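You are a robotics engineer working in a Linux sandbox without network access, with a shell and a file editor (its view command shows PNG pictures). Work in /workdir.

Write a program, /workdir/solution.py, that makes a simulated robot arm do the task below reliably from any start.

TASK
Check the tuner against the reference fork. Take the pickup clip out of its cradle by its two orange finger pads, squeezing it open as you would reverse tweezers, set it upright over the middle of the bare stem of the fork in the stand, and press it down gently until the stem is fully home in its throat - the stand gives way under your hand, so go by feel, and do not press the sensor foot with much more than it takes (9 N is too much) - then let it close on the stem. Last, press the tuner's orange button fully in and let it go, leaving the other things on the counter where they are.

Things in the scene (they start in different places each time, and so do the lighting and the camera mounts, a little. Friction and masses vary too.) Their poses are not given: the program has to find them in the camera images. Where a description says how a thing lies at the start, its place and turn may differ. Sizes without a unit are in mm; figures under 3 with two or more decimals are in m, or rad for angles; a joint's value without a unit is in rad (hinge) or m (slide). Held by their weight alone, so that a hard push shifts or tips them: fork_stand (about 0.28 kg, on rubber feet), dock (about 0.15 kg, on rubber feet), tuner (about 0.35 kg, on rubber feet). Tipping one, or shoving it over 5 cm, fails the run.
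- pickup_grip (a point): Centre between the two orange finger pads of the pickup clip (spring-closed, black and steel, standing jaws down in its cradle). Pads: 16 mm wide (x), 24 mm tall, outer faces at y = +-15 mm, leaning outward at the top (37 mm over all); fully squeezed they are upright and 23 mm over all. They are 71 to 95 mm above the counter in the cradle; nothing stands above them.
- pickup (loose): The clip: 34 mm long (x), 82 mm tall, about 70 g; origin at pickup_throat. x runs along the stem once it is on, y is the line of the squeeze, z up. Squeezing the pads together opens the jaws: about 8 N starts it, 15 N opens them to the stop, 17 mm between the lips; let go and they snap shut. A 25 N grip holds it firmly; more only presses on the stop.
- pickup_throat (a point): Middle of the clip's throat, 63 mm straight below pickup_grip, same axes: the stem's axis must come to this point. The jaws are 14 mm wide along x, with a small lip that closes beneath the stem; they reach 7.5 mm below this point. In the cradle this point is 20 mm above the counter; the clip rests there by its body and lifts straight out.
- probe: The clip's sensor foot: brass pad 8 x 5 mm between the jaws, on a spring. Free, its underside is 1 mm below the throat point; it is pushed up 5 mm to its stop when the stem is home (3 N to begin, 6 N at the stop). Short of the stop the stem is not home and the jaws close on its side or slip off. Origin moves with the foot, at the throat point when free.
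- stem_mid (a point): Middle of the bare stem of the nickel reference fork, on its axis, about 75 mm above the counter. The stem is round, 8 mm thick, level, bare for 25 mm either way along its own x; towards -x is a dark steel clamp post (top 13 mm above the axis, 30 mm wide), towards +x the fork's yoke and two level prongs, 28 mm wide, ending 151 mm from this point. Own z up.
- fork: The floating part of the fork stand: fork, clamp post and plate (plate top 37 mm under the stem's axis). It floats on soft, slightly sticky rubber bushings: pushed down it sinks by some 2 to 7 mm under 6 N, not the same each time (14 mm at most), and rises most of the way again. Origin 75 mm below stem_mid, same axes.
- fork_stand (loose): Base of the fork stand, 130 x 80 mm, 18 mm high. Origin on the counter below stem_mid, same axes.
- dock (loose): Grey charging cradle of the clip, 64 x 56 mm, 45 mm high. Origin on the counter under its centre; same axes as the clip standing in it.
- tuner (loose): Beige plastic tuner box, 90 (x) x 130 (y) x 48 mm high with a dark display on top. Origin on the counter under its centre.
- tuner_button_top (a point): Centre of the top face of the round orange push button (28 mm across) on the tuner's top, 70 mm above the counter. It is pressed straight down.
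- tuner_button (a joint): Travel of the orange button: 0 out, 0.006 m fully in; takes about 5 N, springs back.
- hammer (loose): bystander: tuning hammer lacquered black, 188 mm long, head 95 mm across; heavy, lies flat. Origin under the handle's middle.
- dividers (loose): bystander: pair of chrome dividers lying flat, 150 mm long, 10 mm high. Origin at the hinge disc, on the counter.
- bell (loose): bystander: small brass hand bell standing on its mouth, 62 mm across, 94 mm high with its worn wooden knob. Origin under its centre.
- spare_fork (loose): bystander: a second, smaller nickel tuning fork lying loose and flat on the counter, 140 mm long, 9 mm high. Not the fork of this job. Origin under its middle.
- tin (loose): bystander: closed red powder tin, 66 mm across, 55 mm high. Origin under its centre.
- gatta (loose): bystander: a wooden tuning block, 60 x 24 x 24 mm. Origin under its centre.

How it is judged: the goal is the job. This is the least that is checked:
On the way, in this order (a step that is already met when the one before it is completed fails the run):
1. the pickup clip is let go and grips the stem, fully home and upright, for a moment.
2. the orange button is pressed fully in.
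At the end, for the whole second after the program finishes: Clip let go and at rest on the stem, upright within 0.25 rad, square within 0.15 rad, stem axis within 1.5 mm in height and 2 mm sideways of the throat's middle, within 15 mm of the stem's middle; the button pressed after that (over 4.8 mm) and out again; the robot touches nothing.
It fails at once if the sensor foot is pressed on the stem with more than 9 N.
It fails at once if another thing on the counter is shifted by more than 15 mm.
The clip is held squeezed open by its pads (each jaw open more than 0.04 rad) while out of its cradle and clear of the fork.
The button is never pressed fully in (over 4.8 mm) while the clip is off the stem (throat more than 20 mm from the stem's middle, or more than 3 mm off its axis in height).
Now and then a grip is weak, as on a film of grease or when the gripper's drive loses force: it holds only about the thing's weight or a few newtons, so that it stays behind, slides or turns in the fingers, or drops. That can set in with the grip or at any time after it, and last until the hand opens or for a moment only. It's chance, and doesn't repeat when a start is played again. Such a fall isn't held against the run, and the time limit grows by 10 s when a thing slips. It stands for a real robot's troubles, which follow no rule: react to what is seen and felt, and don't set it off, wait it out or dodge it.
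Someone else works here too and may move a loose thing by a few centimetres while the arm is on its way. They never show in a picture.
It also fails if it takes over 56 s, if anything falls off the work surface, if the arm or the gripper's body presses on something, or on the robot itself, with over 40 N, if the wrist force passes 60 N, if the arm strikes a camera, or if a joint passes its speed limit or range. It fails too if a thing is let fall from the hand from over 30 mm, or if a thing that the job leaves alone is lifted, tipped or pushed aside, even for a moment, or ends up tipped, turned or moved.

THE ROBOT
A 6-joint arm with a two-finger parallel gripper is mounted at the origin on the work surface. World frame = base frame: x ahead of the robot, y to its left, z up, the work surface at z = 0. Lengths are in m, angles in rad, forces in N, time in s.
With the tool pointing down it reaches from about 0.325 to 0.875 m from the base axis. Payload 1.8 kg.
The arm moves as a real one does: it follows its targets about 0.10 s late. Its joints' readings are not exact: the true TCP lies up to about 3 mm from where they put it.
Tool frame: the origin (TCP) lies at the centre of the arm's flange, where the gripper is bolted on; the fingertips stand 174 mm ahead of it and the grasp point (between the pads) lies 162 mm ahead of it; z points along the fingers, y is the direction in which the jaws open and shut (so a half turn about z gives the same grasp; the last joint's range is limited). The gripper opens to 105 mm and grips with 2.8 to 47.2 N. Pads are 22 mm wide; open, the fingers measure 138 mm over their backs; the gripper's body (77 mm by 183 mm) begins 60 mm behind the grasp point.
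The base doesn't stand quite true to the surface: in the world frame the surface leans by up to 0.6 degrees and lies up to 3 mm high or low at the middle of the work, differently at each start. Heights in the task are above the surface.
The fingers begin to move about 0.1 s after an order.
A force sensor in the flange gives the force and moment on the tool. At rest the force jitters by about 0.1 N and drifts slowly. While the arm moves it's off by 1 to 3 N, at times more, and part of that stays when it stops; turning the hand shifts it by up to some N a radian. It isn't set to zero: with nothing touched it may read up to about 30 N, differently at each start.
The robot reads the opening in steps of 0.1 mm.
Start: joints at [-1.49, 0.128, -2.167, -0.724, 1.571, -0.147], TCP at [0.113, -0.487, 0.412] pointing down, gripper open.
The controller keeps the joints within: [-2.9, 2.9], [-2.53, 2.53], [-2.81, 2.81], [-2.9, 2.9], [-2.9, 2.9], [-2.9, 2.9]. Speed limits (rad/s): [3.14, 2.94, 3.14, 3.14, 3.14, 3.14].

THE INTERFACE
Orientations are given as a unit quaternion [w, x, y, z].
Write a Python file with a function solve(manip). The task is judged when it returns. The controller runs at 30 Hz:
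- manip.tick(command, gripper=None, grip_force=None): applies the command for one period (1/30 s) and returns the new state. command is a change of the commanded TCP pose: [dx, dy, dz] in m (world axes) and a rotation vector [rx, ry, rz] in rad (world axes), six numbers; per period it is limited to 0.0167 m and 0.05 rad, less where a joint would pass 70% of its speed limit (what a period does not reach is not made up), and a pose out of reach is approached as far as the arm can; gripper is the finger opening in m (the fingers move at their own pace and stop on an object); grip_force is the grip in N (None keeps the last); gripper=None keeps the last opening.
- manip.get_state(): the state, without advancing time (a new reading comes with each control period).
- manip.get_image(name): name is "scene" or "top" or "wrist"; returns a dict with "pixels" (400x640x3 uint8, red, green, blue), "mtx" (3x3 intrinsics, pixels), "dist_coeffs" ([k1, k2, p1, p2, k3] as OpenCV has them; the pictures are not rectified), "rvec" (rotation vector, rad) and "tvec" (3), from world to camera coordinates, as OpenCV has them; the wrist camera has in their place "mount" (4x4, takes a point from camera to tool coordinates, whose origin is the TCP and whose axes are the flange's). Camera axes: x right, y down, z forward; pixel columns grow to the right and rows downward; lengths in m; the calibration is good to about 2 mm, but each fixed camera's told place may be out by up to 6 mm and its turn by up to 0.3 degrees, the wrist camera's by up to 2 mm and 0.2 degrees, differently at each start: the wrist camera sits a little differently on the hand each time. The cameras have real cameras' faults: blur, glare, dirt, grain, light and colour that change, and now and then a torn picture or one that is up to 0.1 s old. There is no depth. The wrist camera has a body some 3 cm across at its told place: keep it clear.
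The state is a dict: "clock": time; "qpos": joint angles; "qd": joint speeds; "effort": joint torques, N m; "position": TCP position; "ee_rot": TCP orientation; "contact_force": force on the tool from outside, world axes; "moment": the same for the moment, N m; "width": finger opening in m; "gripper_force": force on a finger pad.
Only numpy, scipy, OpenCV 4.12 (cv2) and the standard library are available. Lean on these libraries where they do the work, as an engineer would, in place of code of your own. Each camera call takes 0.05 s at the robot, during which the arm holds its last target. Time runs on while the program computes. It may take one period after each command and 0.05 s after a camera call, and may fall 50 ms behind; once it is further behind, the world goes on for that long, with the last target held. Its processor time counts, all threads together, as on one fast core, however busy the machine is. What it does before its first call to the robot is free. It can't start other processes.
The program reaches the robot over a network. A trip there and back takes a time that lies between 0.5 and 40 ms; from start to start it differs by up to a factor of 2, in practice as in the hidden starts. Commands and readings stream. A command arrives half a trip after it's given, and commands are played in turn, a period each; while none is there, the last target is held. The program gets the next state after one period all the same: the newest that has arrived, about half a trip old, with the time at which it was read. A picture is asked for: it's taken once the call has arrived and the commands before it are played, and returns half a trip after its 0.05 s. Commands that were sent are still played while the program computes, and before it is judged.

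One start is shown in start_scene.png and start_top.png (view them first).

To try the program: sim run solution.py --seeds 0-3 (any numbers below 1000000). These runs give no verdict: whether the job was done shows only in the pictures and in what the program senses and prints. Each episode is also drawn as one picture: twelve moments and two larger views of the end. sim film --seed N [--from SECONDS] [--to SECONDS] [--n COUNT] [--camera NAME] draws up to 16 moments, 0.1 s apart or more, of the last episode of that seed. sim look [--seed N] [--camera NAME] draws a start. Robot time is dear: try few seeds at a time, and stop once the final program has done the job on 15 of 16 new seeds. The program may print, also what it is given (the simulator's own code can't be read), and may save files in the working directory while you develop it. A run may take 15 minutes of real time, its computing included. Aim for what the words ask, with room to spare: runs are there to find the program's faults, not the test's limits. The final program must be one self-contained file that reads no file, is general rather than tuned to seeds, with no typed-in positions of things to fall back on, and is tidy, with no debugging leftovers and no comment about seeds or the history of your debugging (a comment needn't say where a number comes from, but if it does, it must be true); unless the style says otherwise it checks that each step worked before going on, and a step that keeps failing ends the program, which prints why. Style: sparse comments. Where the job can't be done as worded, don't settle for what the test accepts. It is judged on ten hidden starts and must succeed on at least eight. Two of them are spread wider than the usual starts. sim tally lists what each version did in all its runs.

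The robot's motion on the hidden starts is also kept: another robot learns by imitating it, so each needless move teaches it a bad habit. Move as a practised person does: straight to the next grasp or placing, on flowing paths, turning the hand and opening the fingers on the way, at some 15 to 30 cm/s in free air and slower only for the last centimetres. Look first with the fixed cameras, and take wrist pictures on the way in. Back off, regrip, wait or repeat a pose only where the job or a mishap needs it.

View /workdir/start_scene.png

View /workdir/start_top.png

```bash
cd /workdir; ls -la; sim --help; sim run --help; sim look --help; sim film --help; nproc; python3 -c "import cv2,scipy,numpy;print(cv2.__version__,scipy.__version__,numpy.__version__)"; pip list 2>/dev/null
```

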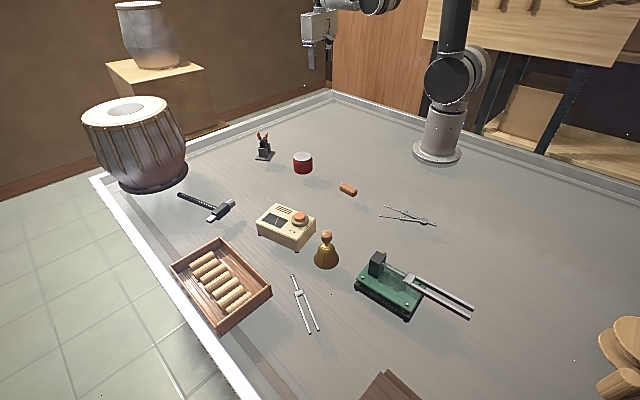

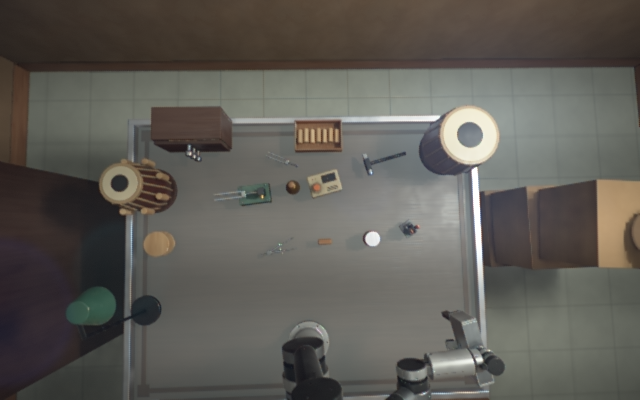

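```text
total 548
drwxr-xr-x  3 agent agent   4096 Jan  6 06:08 .
drwxr-xr-x 23 root  root    4096 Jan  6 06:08 ..
drwxr-xr-x  2 agent agent   4096 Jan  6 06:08 pics
-rw-r--r--  1 agent agent 309954 Jan  1  1970 start_scene.png
-rw-r--r--  1 agent agent 233522 Jan  1  1970 start_top.png
usage: sim [-h] {run,look,film,tally} ...

positional arguments:
  {run,look,film,tally}

options:
  -h, --help            show this help message and exit
usage: sim run [-h] [--seeds SEEDS] [--film] program

positional arguments:
  program

options:
  -h, --help     show this help message and exit
  --seeds SEEDS
  --film
usage: sim look [-h] [--seed SEED] [--camera CAMERA]

options:
  -h, --help       show this help message and exit
  --seed SEED
  --camera CAMERA
usage: sim film [-h] [--seed SEED] [--from START] [--to STOP] [--n N]
                [--camera CAMERA]

options:
  -h, --help       show this help message and exit
  --seed SEED
  --from START
  --to STOP
  --n N
  --camera CAMERA
4
4.12.0 1.16.1 2.3.5
```

```bash
cd /workdir; mkdir -p d; cat > probe0.py <<'E'
import numpy as np, pickle, time, os
def solve(m):
    s=m.get_state(); print(s)
    out={'s':s}
    for n in ('scene','top','wrist'):
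        out[n]=m.get_image(n); print(n,{k:v for k,v in out[n].items() if k!='pixels'}, m.get_state()['clock'])
    k=len([f for f in os.listdir('d') if f.startswith('start')])
    pickle.dump(out,open('d/start_%d_%d.pkl'%(k,os.getpid()),'wb'))
E
time sim run probe0.py --seeds 0-1; ls d pics; sim look --seed 2; sim tally
```

```text
seed 0: ran (1.57 s)
  peaks (forces smoothed over 0.04 s; joint_speed as a share of its limit): {'wrist_N': 0.01, 'joint_speed': 0.0}
  printed:
    {'clock': 0.0, 'qpos': array([-1.48970002,  0.12880181, -2.16789531, -0.7237417 ,  1.57080177,
           -0.14670305]), 'qd': array([ 1.51437678e-03, -8.39907573e-04, -2.81452953e-03, -1.55328154e-03,
           -2.15458522e-03,  9.02753450e-05]), 'effort': array([-3.31711783e-02, -1.66195116e+01,  1.27501059e+01, -3.29256084e+00,
           -3.42895465e-03,  1.77426584e-03]), 'position': array([ 0.11291228, -0.48688079,  0.41158355]), 'ee_rot': array([-7.89838565e-04,  7.82889788e-01, -6.22159476e-01, -7.35921989e-04]), 'contact_force': array([  6.5281581 ,  12.48395516, -20.90659487]), 'moment': array([ 0.43221707, -0.02240459,  0.12212776]), 'gripper_force': 0.0, 'width': 0.105376}
    scene {'mtx': array([[290.55555556,   0.        , 319.77777778],
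           [  0.        , 290.55555556, 199.77777778],
           [  0.        ,   0.        ,   1.        ]]), 'dist_coeffs': array([0., 0., 0., 0., 0.]), 'rvec': array([ 0.99248877,  2.37659657, -1.10172744]), 'tvec': array([ 0.41466429, -0.15938274,  1.08526606])} 0.075
    top {'mtx': array([[291.92777778,   0.        , 324.28888889],
           [  0.        , 291.92777778, 207.89444444],
           [  0.        ,   0.        ,   1.        ]]), 'dist_coeffs': array([0., 0., 0., 0., 0.]), 'rvec': array([ 2.17117692, -2.18749631,  0.08319097]), 'tvec': array([-0.07037327,  0.55212858,  1.17684791])} 0.1667
    wrist {'mtx': array([[360.33333333,   0.        , 320.33333333],
           [  0.        , 360.16666667, 199.83333333],
           [  0.        ,   0.        ,   1.        ]]), 'dist_coeffs': array([-0.028 ,  0.0185,  0.    ,  0.    ,  0.    ]), 'mount': array([[ 9.18225265e-04, -9.66045242e-01, -2.58371335e-01,
             7.17494630e-02],
           [ 9.99999426e-01,  7.44447231e-04,  7.70422281e-04,
            -1.75256068e-02],
           [-5.51918955e-04, -2.58371894e-01,  9.66045372e-01,
             1.97898341e-02],
           [ 0.00000000e+00,  0.00000000e+00,  0.00000000e+00,
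             1.00000000e+00]])} 0.25
seed 1: ran (1.54 s)
  peaks (forces smoothed over 0.04 s; joint_speed as a share of its limit): {'wrist_N': 0.01, 'joint_speed': 0.0}
  printed:
    {'clock': 0.0, 'qpos': array([-1.48970511,  0.12880804, -2.16789376, -0.72374335,  1.57079781,
           -0.14669893]), 'qd': array([-0.0004162 ,  0.0004264 , -0.00261734,  0.0001186 ,  0.00300214,
            0.00230068]), 'effort': array([ 1.46369315e-01, -1.67392161e+01,  1.92496809e+01, -3.28687887e+00,
            8.95440251e-03,  4.22124519e-03]), 'position': array([ 0.11290975, -0.48688268,  0.41158149]), 'ee_rot': array([-7.89595293e-04,  7.82886926e-01, -6.22163076e-01, -7.38402575e-04]), 'contact_force': array([  1.84161681, -11.94635432,  -5.39226332]), 'moment': array([ 0.03292941, -0.01107634,  0.04358677]), 'gripper_force': 0.0, 'width': 0.105376}
    scene {'mtx': array([[290.55555556,   0.        , 319.77777778],
           [  0.        , 290.55555556, 199.77777778],
           [  0.        ,   0.        ,   1.        ]]), 'dist_coeffs': array([0., 0., 0., 0., 0.]), 'rvec': array([ 1.02902066,  2.32333216, -1.11558614]), 'tvec': array([ 0.39358972, -0.17372056,  1.06762623])} 0.0667
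    top {'mtx': array([[291.92777778,   0.        , 324.28888889],
           [  0.        , 291.92777778, 207.89444444],
           [  0.        ,   0.        ,   1.        ]]), 'dist_coeffs': array([0., 0., 0., 0., 0.]), 'rvec': array([ 2.15738205, -2.20144248,  0.08739649]), 'tvec': array([-0.04863216,  0.5487224 ,  1.19535826])} 0.1417
    wrist {'mtx': array([[360.33333333,   0.        , 320.33333333],
           [  0.        , 360.16666667, 199.83333333],
           [  0.        ,   0.        ,   1.        ]]), 'dist_coeffs': array([-0.028 ,  0.0185,  0.    ,  0.    ,  0.    ]), 'mount': array([[ 9.18225265e-04, -9.66045242e-01, -2.58371335e-01,
             7.17494190e-02],
           [ 9.99999426e-01,  7.44447231e-04,  7.70422281e-04,
            -1.75250699e-02],
           [-5.51918955e-04, -2.58371894e-01,  9.66045372e-01,
             1.97889129e-02],
           [ 0.00000000e+00,  0.00000000e+00,  0.00000000e+00,
             1.00000000e+00]])} 0.225
2 run
d:
start_0_866.pkl
start_1_867.pkl

pics:
picture: /workdir/pics/look_1.png
version 1, probe0.py: 2 runs, on seeds 0-1; peak wrist force 0 N, highest fall 0 mm, largest shift of a thing to be left alone 0 mm
The program as it stands hasn't run.

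real	0m4.509s
user	0m0.020s
sys	0m0.008s
```

```bash
cd /workdir; sed -i 's/print(s)//; s/; print(n.*$//; s/get_state(); $/get_state()/' probe0.py; cat probe0.py; sim run probe0.py --seeds 2-13 | grep -v peaks; cat > v.py <<'E'
import pickle,glob,cv2,numpy as np
fs=sorted(glob.glob('d/start_*'),key=lambda f:int(f.split('_')[2][:-4]))
D=[pickle.load(open(f,'rb')) for f in fs]
for n in ('scene','top'):
  for j in range(2):
    ims=[d[n]['pixels'] for d in D[j*6:j*6+6]]
    cv2.imwrite(f'pics/{n}{j}.png',np.vstack([np.hstack(ims[i*2:i*2+2]) for i in range(3)])[...,::-1])
E
python3 v.py; ls d
```

View /workdir/pics/scene0.png

View /workdir/pics/top0.png

```text
import numpy as np, pickle, time, os
def solve(m):
    s=m.get_state()
    out={'s':s}
    for n in ('scene','top','wrist'):
        out[n]=m.get_image(n)
    k=len([f for f in os.listdir('d') if f.startswith('start')])
    pickle.dump(out,open('d/start_%d_%d.pkl'%(k,os.getpid()),'wb'))
seed 2: ran (1.57 s)
seed 3: ran (1.57 s)
seed 4: ran (1.56 s)
seed 5: ran (1.57 s)
seed 6: ran (1.56 s)
seed 7: ran (1.57 s)
seed 8: ran (1.57 s)
seed 9: ran (1.57 s)
seed 10: ran (1.56 s)
seed 11: ran (1.57 s)
seed 12: ran (1.57 s)
seed 13: ran (1.56 s)
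12 run
start_0_866.pkl
start_10_2644.pkl
start_11_2647.pkl
start_12_2653.pkl
start_13_2650.pkl
start_1_867.pkl
start_2_1303.pkl
start_3_1306.pkl
start_4_1305.pkl
start_5_1307.pkl
start_6_1949.pkl
start_7_1955.pkl
start_8_1958.pkl
start_9_1952.pkl
```

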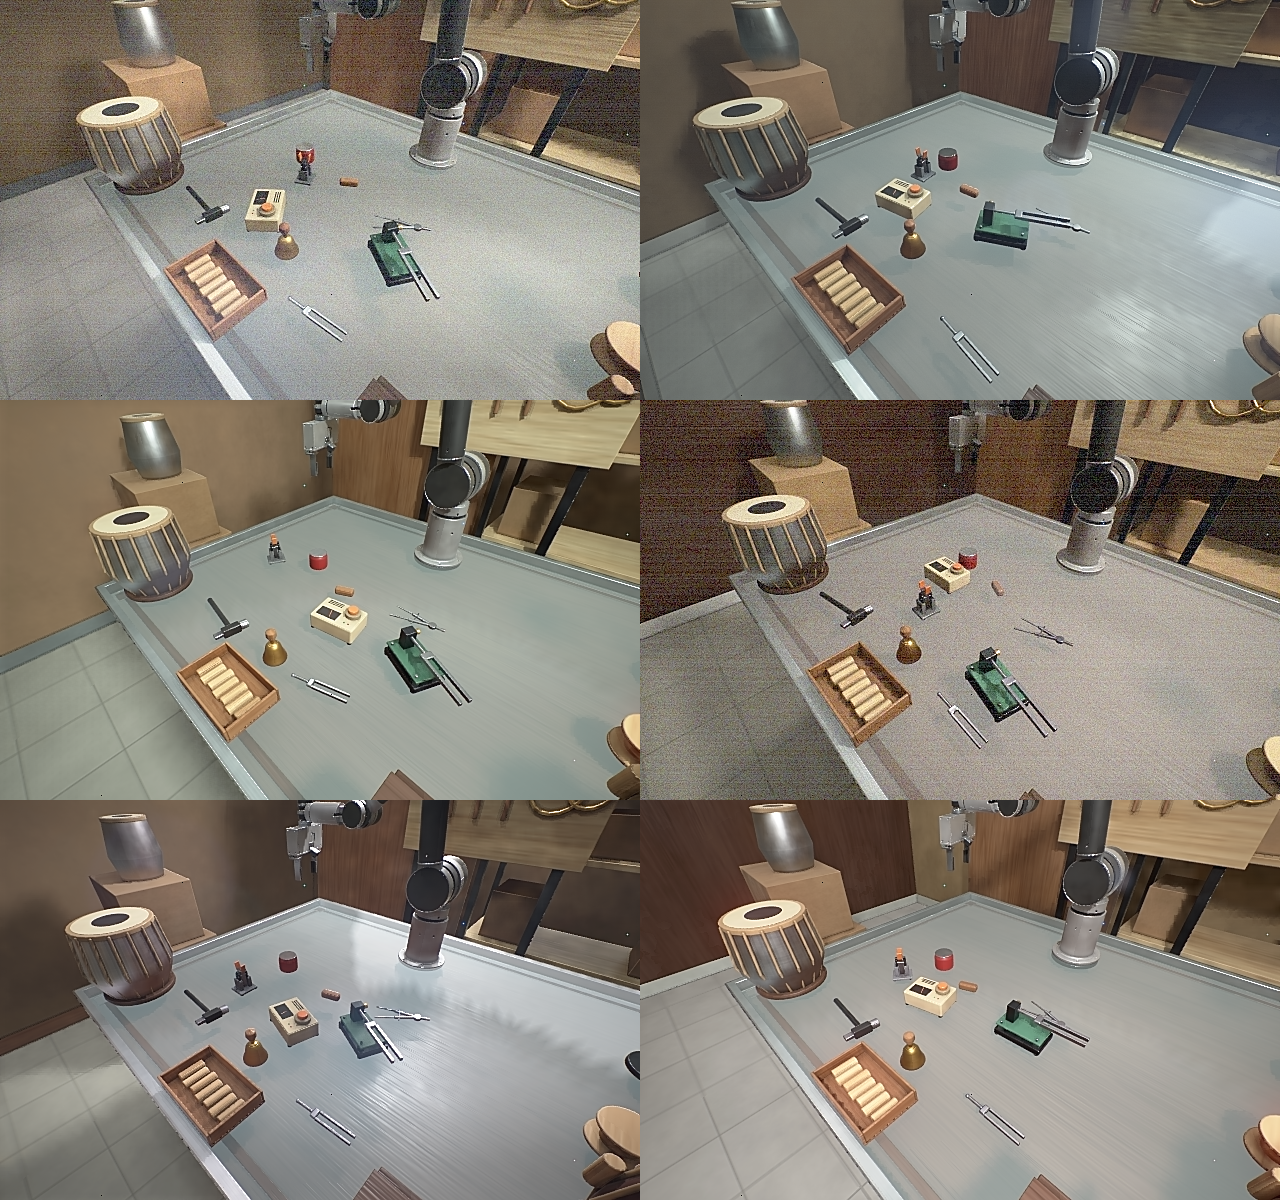

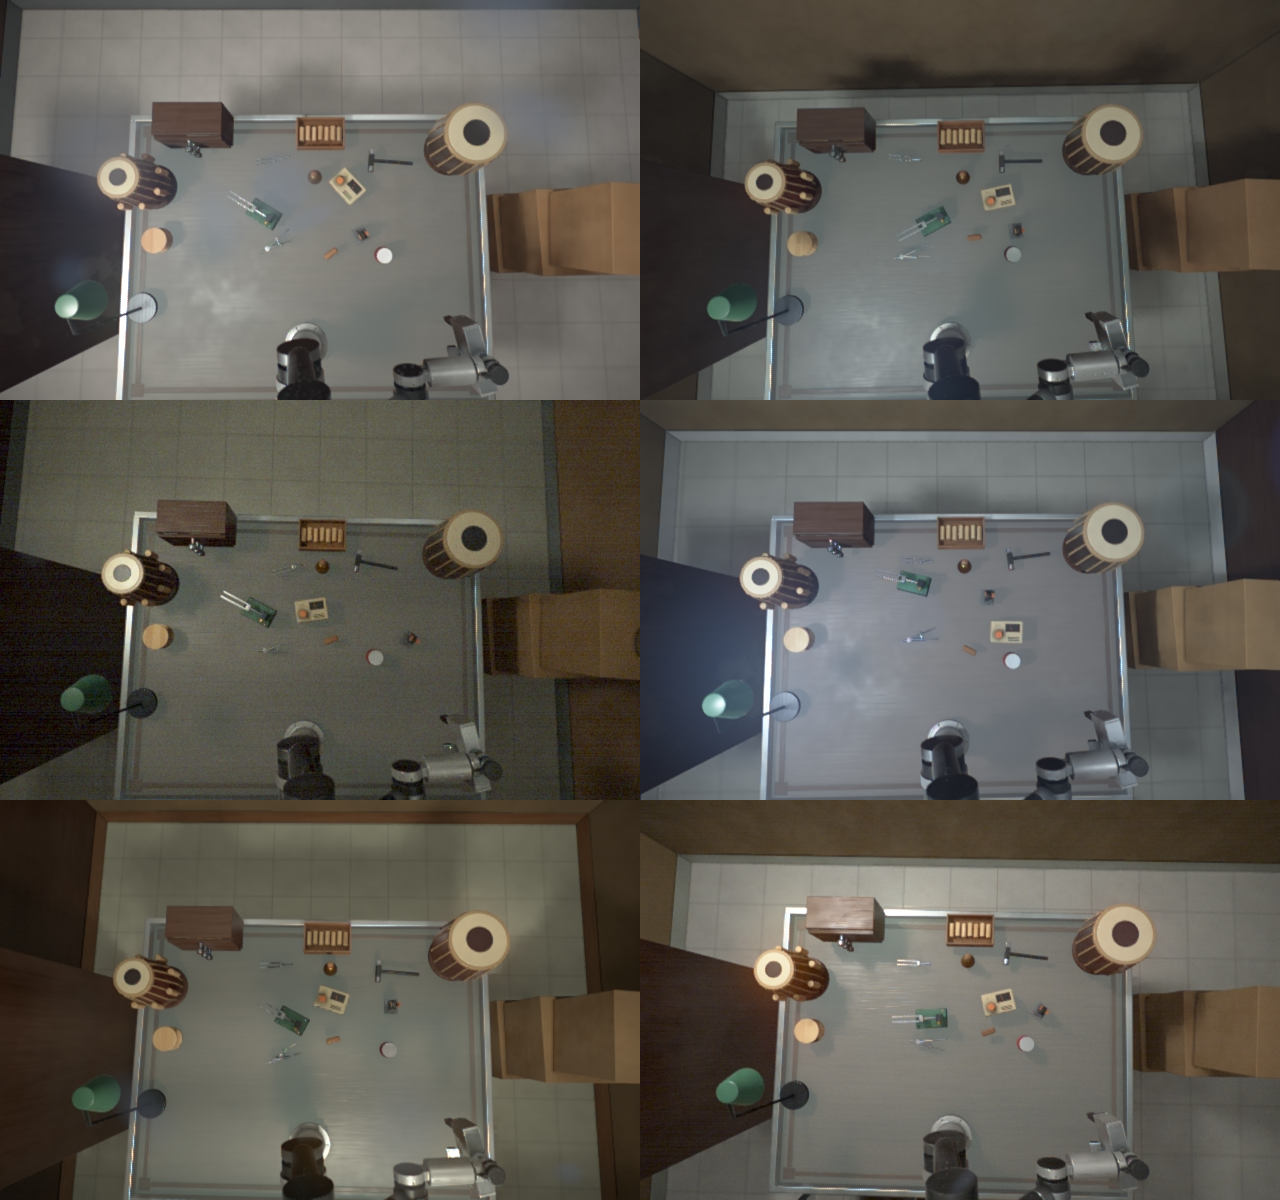

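```bash
cd /workdir; cat > lib.py <<'E'
import pickle,glob,cv2,numpy as np
def starts():
    fs=sorted(glob.glob('d/start_*'),key=lambda f:int(f.split('_')[2][:-4]))
    return [pickle.load(open(f,'rb')) for f in fs]
def rect(im,z,res=.001,x=(.25,.8),y=(-.5,.5)):
    X,Y=np.meshgrid(np.arange(x[1],x[0],-res),np.arange(y[1],y[0],-res),indexing='ij')
    P=np.stack([X,Y,np.full_like(X,z)],-1)
    R=cv2.Rodrigues(im['rvec'])[0]; c=P@R.T+im['tvec']; K=im['mtx']
    u=c[...,0]/c[...,2]*K[0,0]+K[0,2]; v=c[...,1]/c[...,2]*K[1,1]+K[1,2]
    return cv2.remap(im['pixels'],u.astype('f'),v.astype('f'),cv2.INTER_CUBIC)
def save(n,ims,c):
    ims=list(ims)
    while len(ims)%c: ims.append(ims[0]*0)
    cv2.imwrite(f'pics/{n}.png',np.vstack([np.hstack(ims[i:i+c]) for i in range(0,len(ims),c)])[...,::-1])
E
python3 -c "
from lib import *
D=starts()
save('a',[rect(d['top'],.05,.0015) for d in D[:12]],3)
save('b',[cv2.resize(d['scene']['pixels'][120:330,210:500],None,fx=3,fy=3,interpolation=cv2.INTER_CUBIC) for d in D[6:12]],2)
for n in ('scene','top'):
  R=cv2.Rodrigues(D[0][n]['rvec'])[0];print(-R.T@D[0][n]['tvec'])
"
```

View /workdir/pics/a.png

View /workdir/pics/b.png

```text
[0.96303297 0.35117574 0.5695567 ]
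[ 0.4564351  -0.07791965  1.21670247]
```

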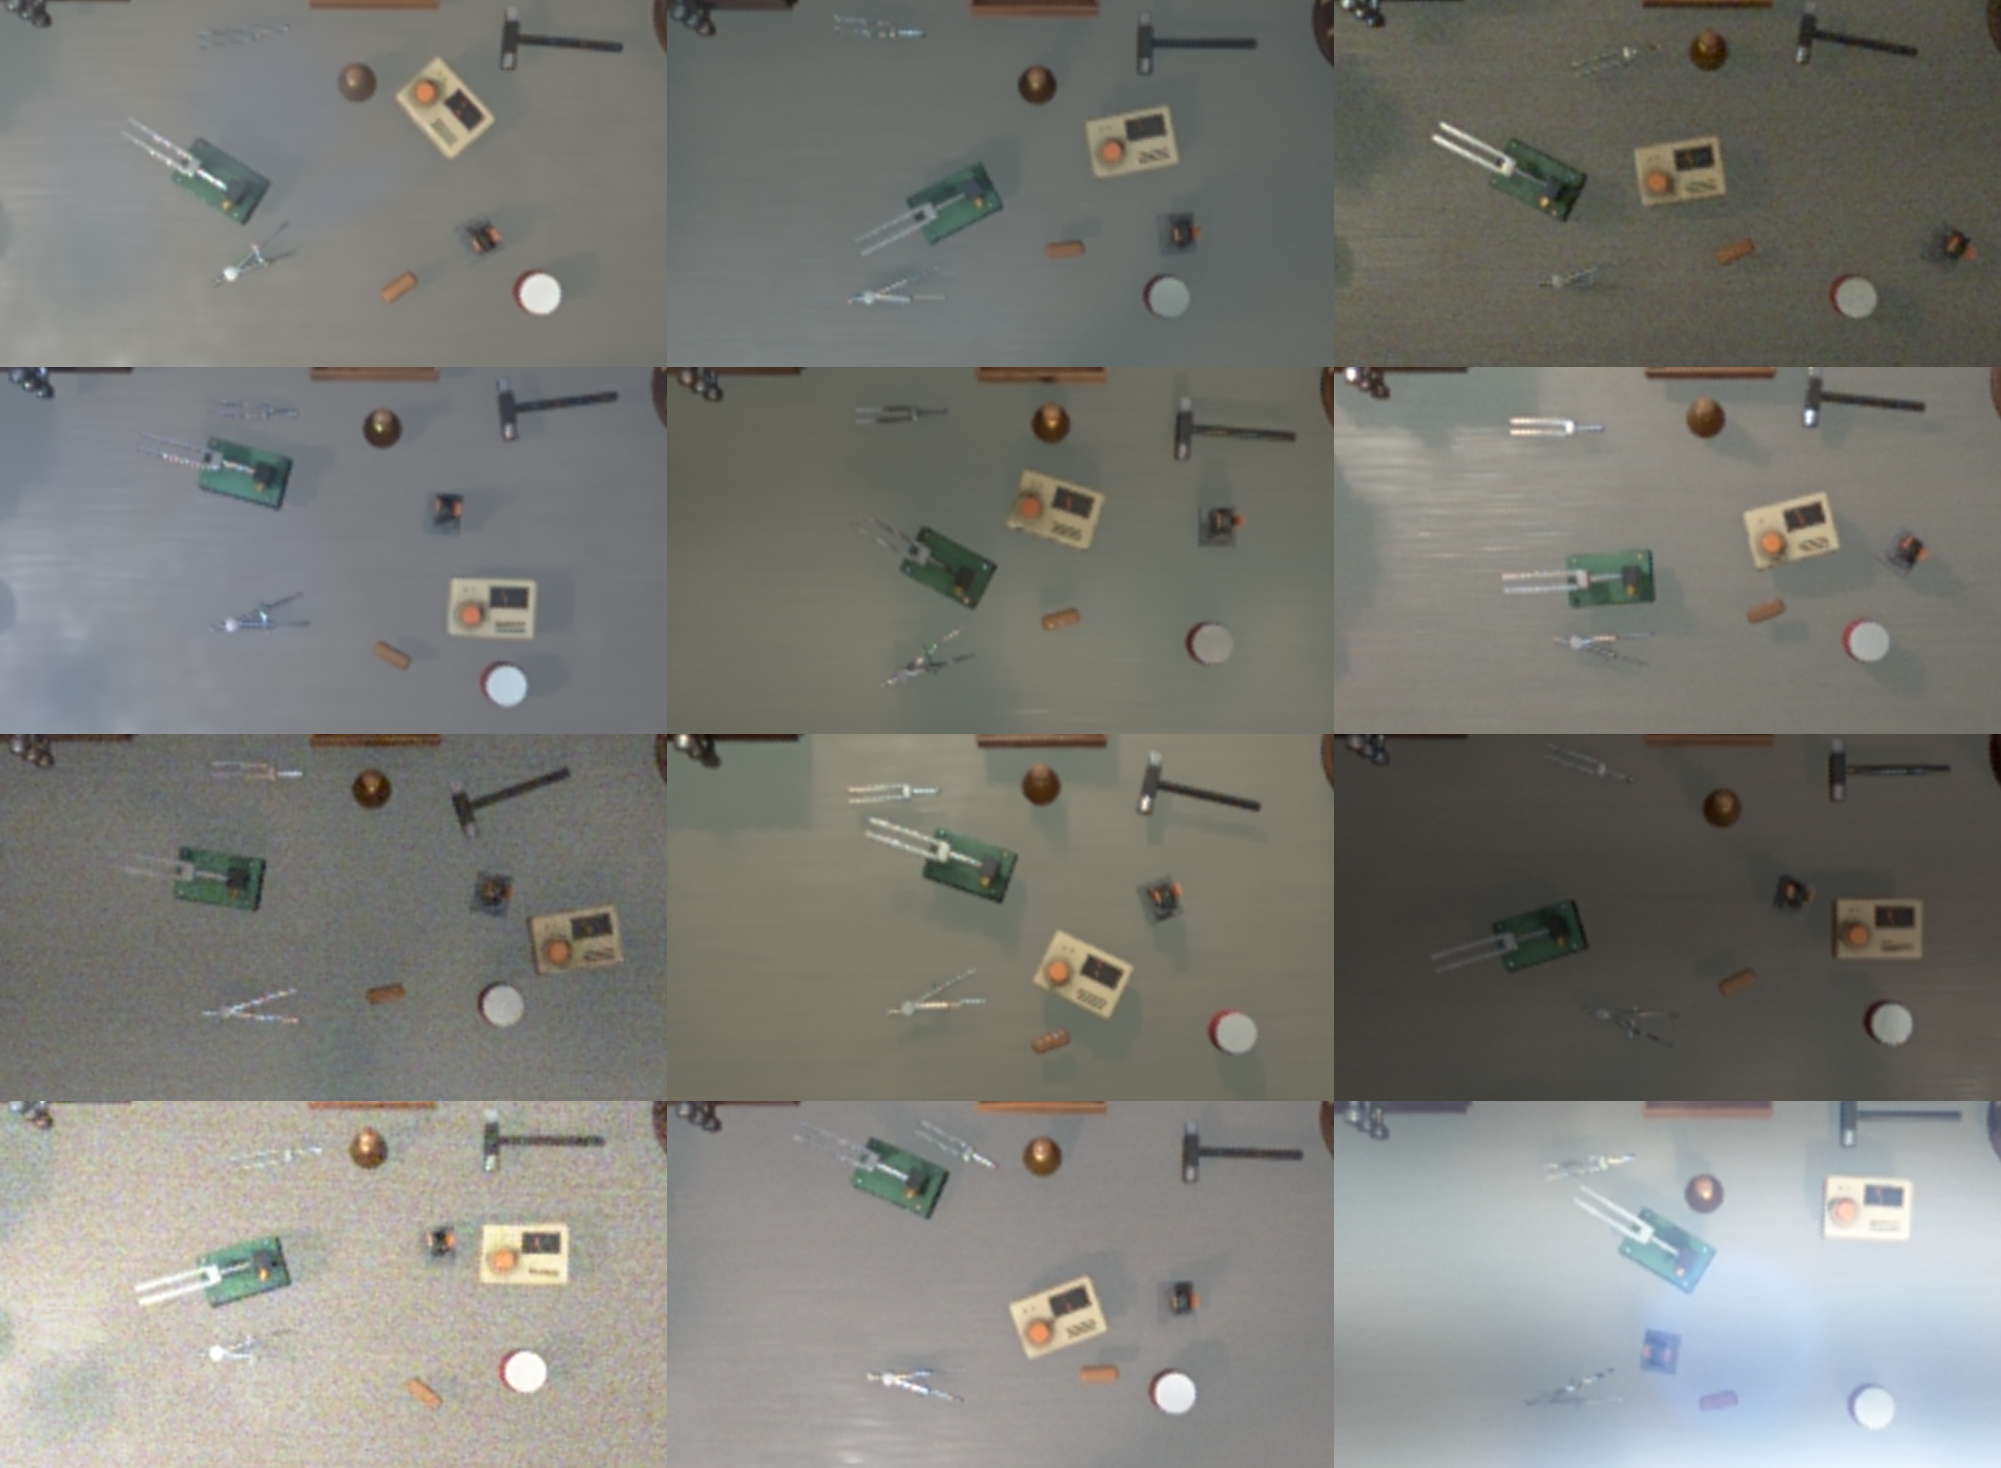

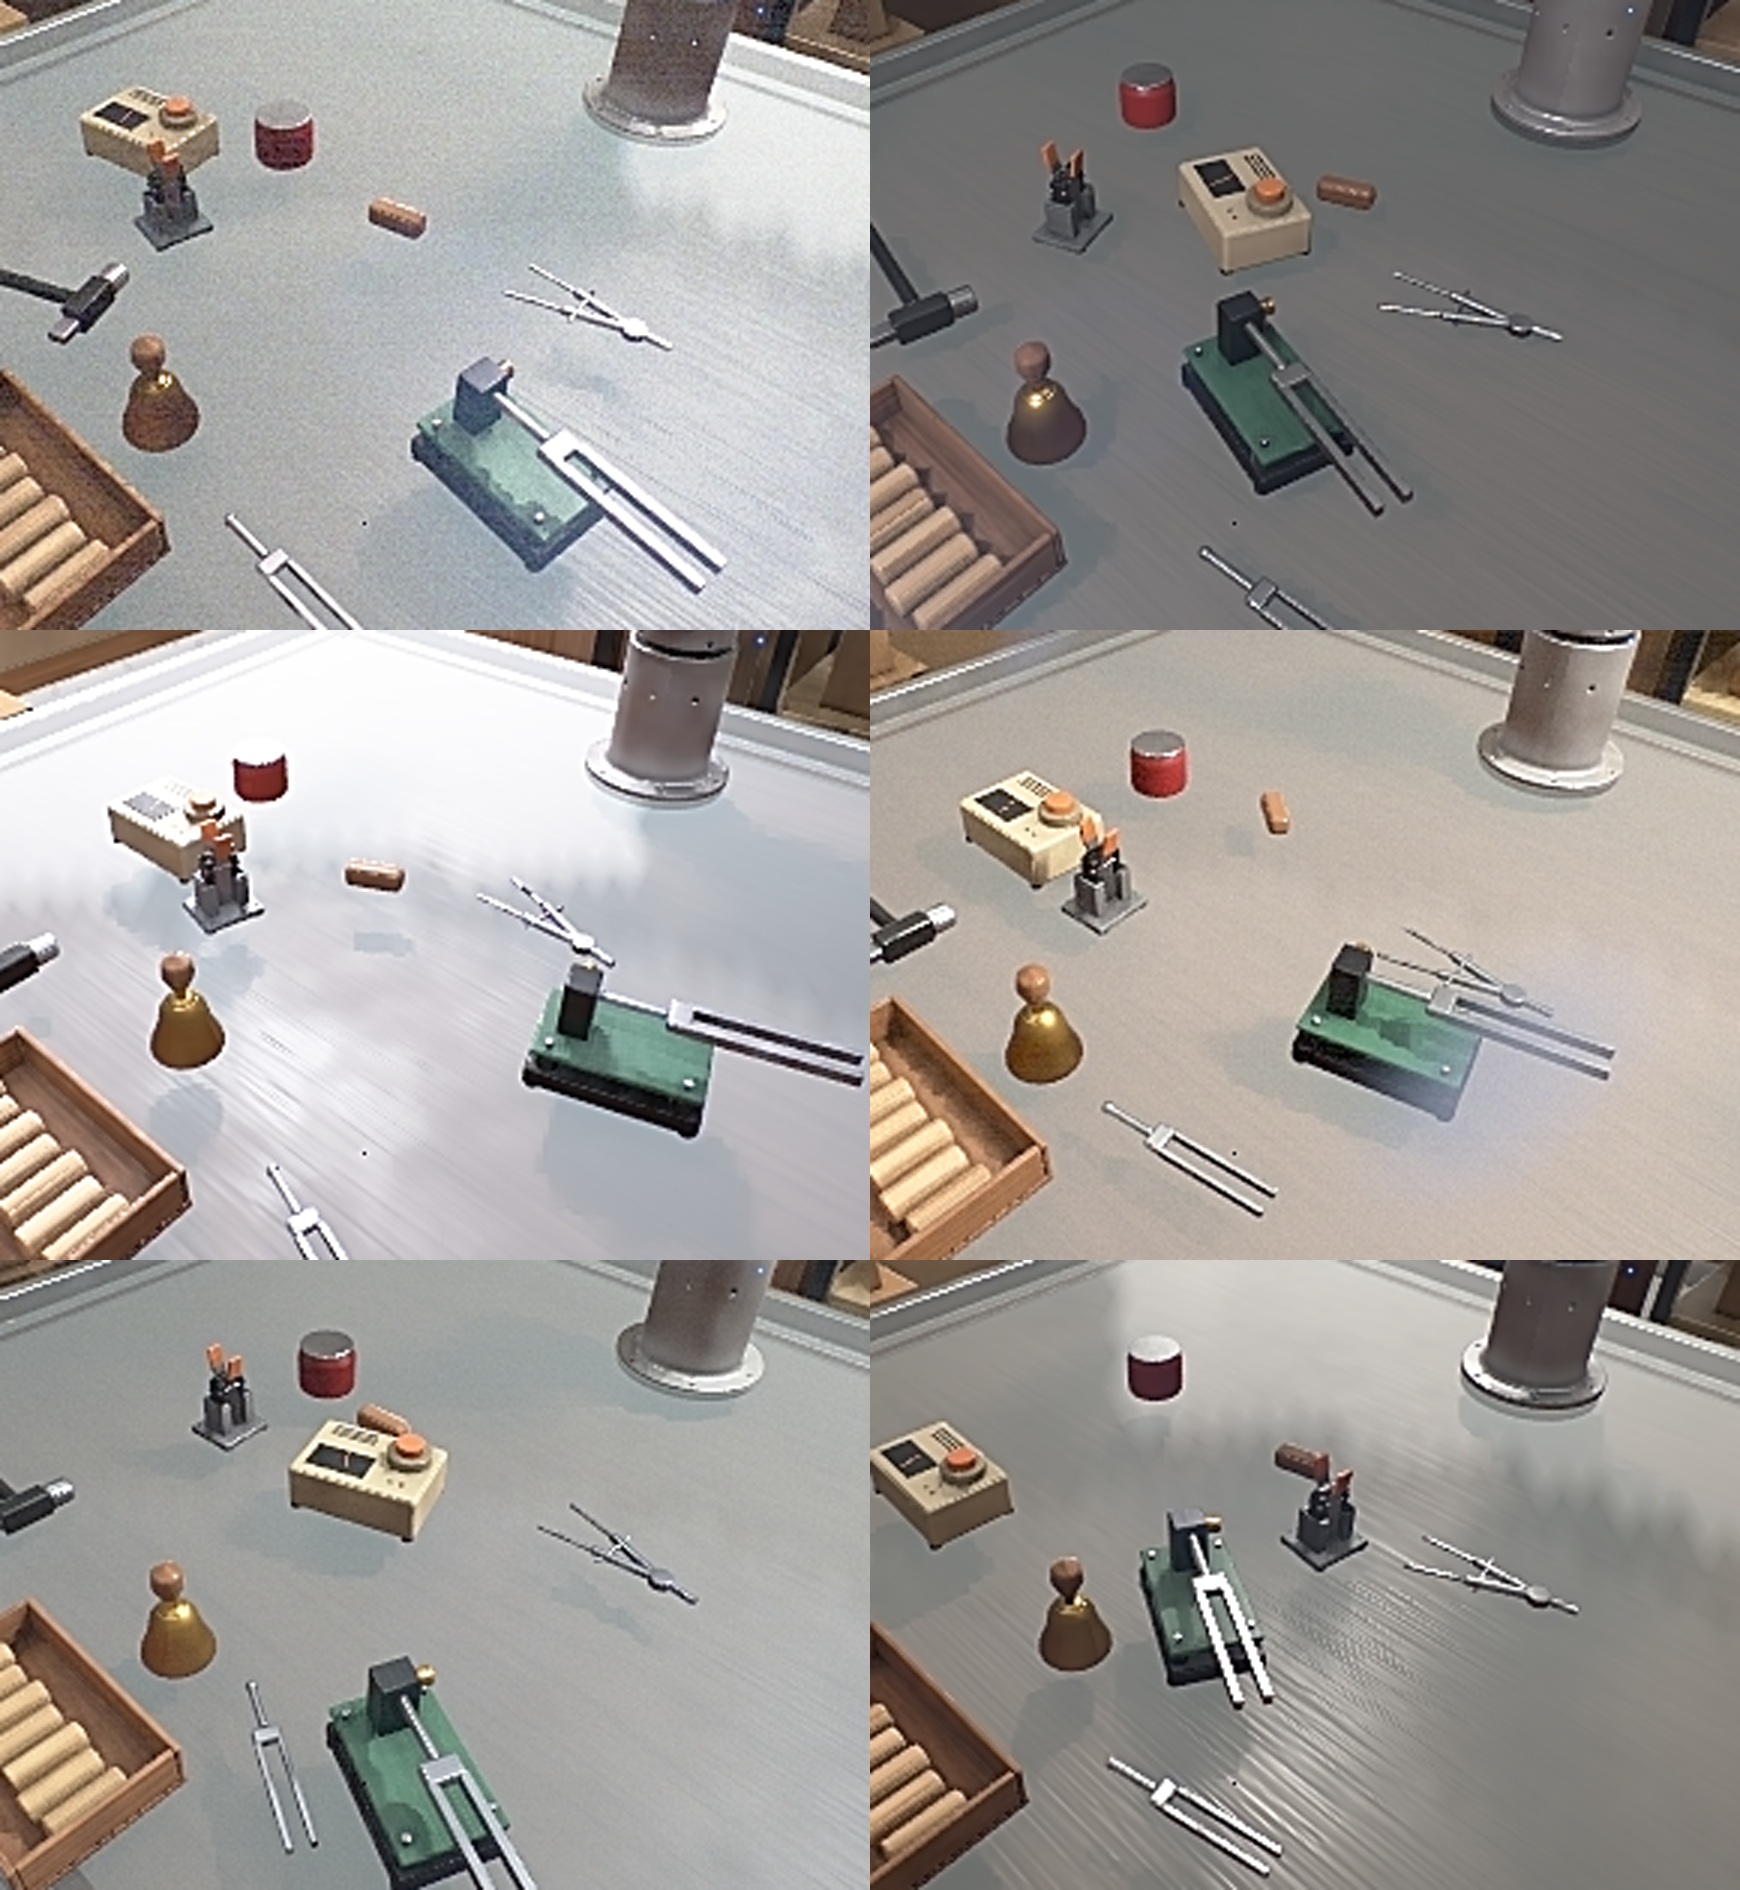

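```bash
cd /workdir; cat > probe1.py <<'E'
import numpy as np, pickle
from scipy.spatial.transform import Rotation as Ro
def rot(s): q=s['ee_rot']; return Ro.from_quat([q[1],q[2],q[3],q[0]])
def down(y,t=0): return Ro.from_euler('z',y)*Ro.from_euler('x',np.pi)*Ro.from_euler('y',t)
def solve(m):
    s=m.get_state(); C=[s['position'].copy(),rot(s)]; log=[]; pics=[]
    def go(g,R,T=None):
        p=np.array(g)-R.apply([0,0,.162]); p0,R0=C; rv=(R*R0.inv()).as_rotvec()
        T=T or max(np.linalg.norm(p-p0)/.2,np.linalg.norm(rv)/.7,.6); n=int(T*30); a0=0
        for i in range(1,n+1):
            u=i/n; a=u**3*(10-15*u+6*u*u)
            s=m.tick(np.r_[(p-p0)*(a-a0),rv*(a-a0)]); a0=a; log.append((p0+(p-p0)*a,s))
        C[:]=p,R
        for i in range(12): log.append((p,m.tick(np.zeros(6))))
    def pic(tag): im=m.get_image('wrist'); im['s']=m.get_state(); im['tag']=tag; pics.append(im)
    d=np.array([.4445,-.2215,0]); y=.52; Z=np.array([0,0,1.])
    for z,yy,t in ((.2,y,0),(.15,y,0),(.12,y,0),(.125,y+.8,0),(.125,y+1.57,0),(.14,y+1.57,-.45),(.14,y,-.45)):
        go(d+Z*z,down(yy,t)); pic('dock')
    d=np.array([.53,.173,0]); y=1.02
    go([.5,0,.2],down(y))
    for z,yy,t in ((.22,y,0),(.16,y,0),(.12,y,0),(.13,y-1.57,0),(.14,y-1.57,-.45),(.14,y,-.45)):
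        go(d+Z*z,down(yy,t)); pic('stand')
    d=np.array([.662,-.139,0])
    for z,yy,t in ((.2,y,0),(.12,y,0),(.12,0,0)):
        go(d+Z*z,down(yy,t)); pic('tuner')
    pickle.dump((log,pics),open('d/survey.pkl','wb'))
E
sim run probe1.py --seeds 0; python3 -c "
from lib import *
log,p=pickle.load(open('d/survey.pkl','rb'))
save('a',[i['pixels'] for i in p[:7]],3);save('b',[i['pixels'] for i in p[7:]],3)
"; python3 -c "import matplotlib"
```

View /workdir/pics/a.png

View /workdir/pics/b.png

```text
seed 0: ran (30.66 s)
  peaks (forces smoothed over 0.04 s; joint_speed as a share of its limit): {'wrist_N': 1.52, 'joint_speed': 0.69}
seed 0 drawn, picture: /workdir/pics/film_15_0.png
1 run
Traceback (most recent call last):
  File "<string>", line 1, in <module>
    import matplotlib
ModuleNotFoundError: No module named 'matplotlib'
```

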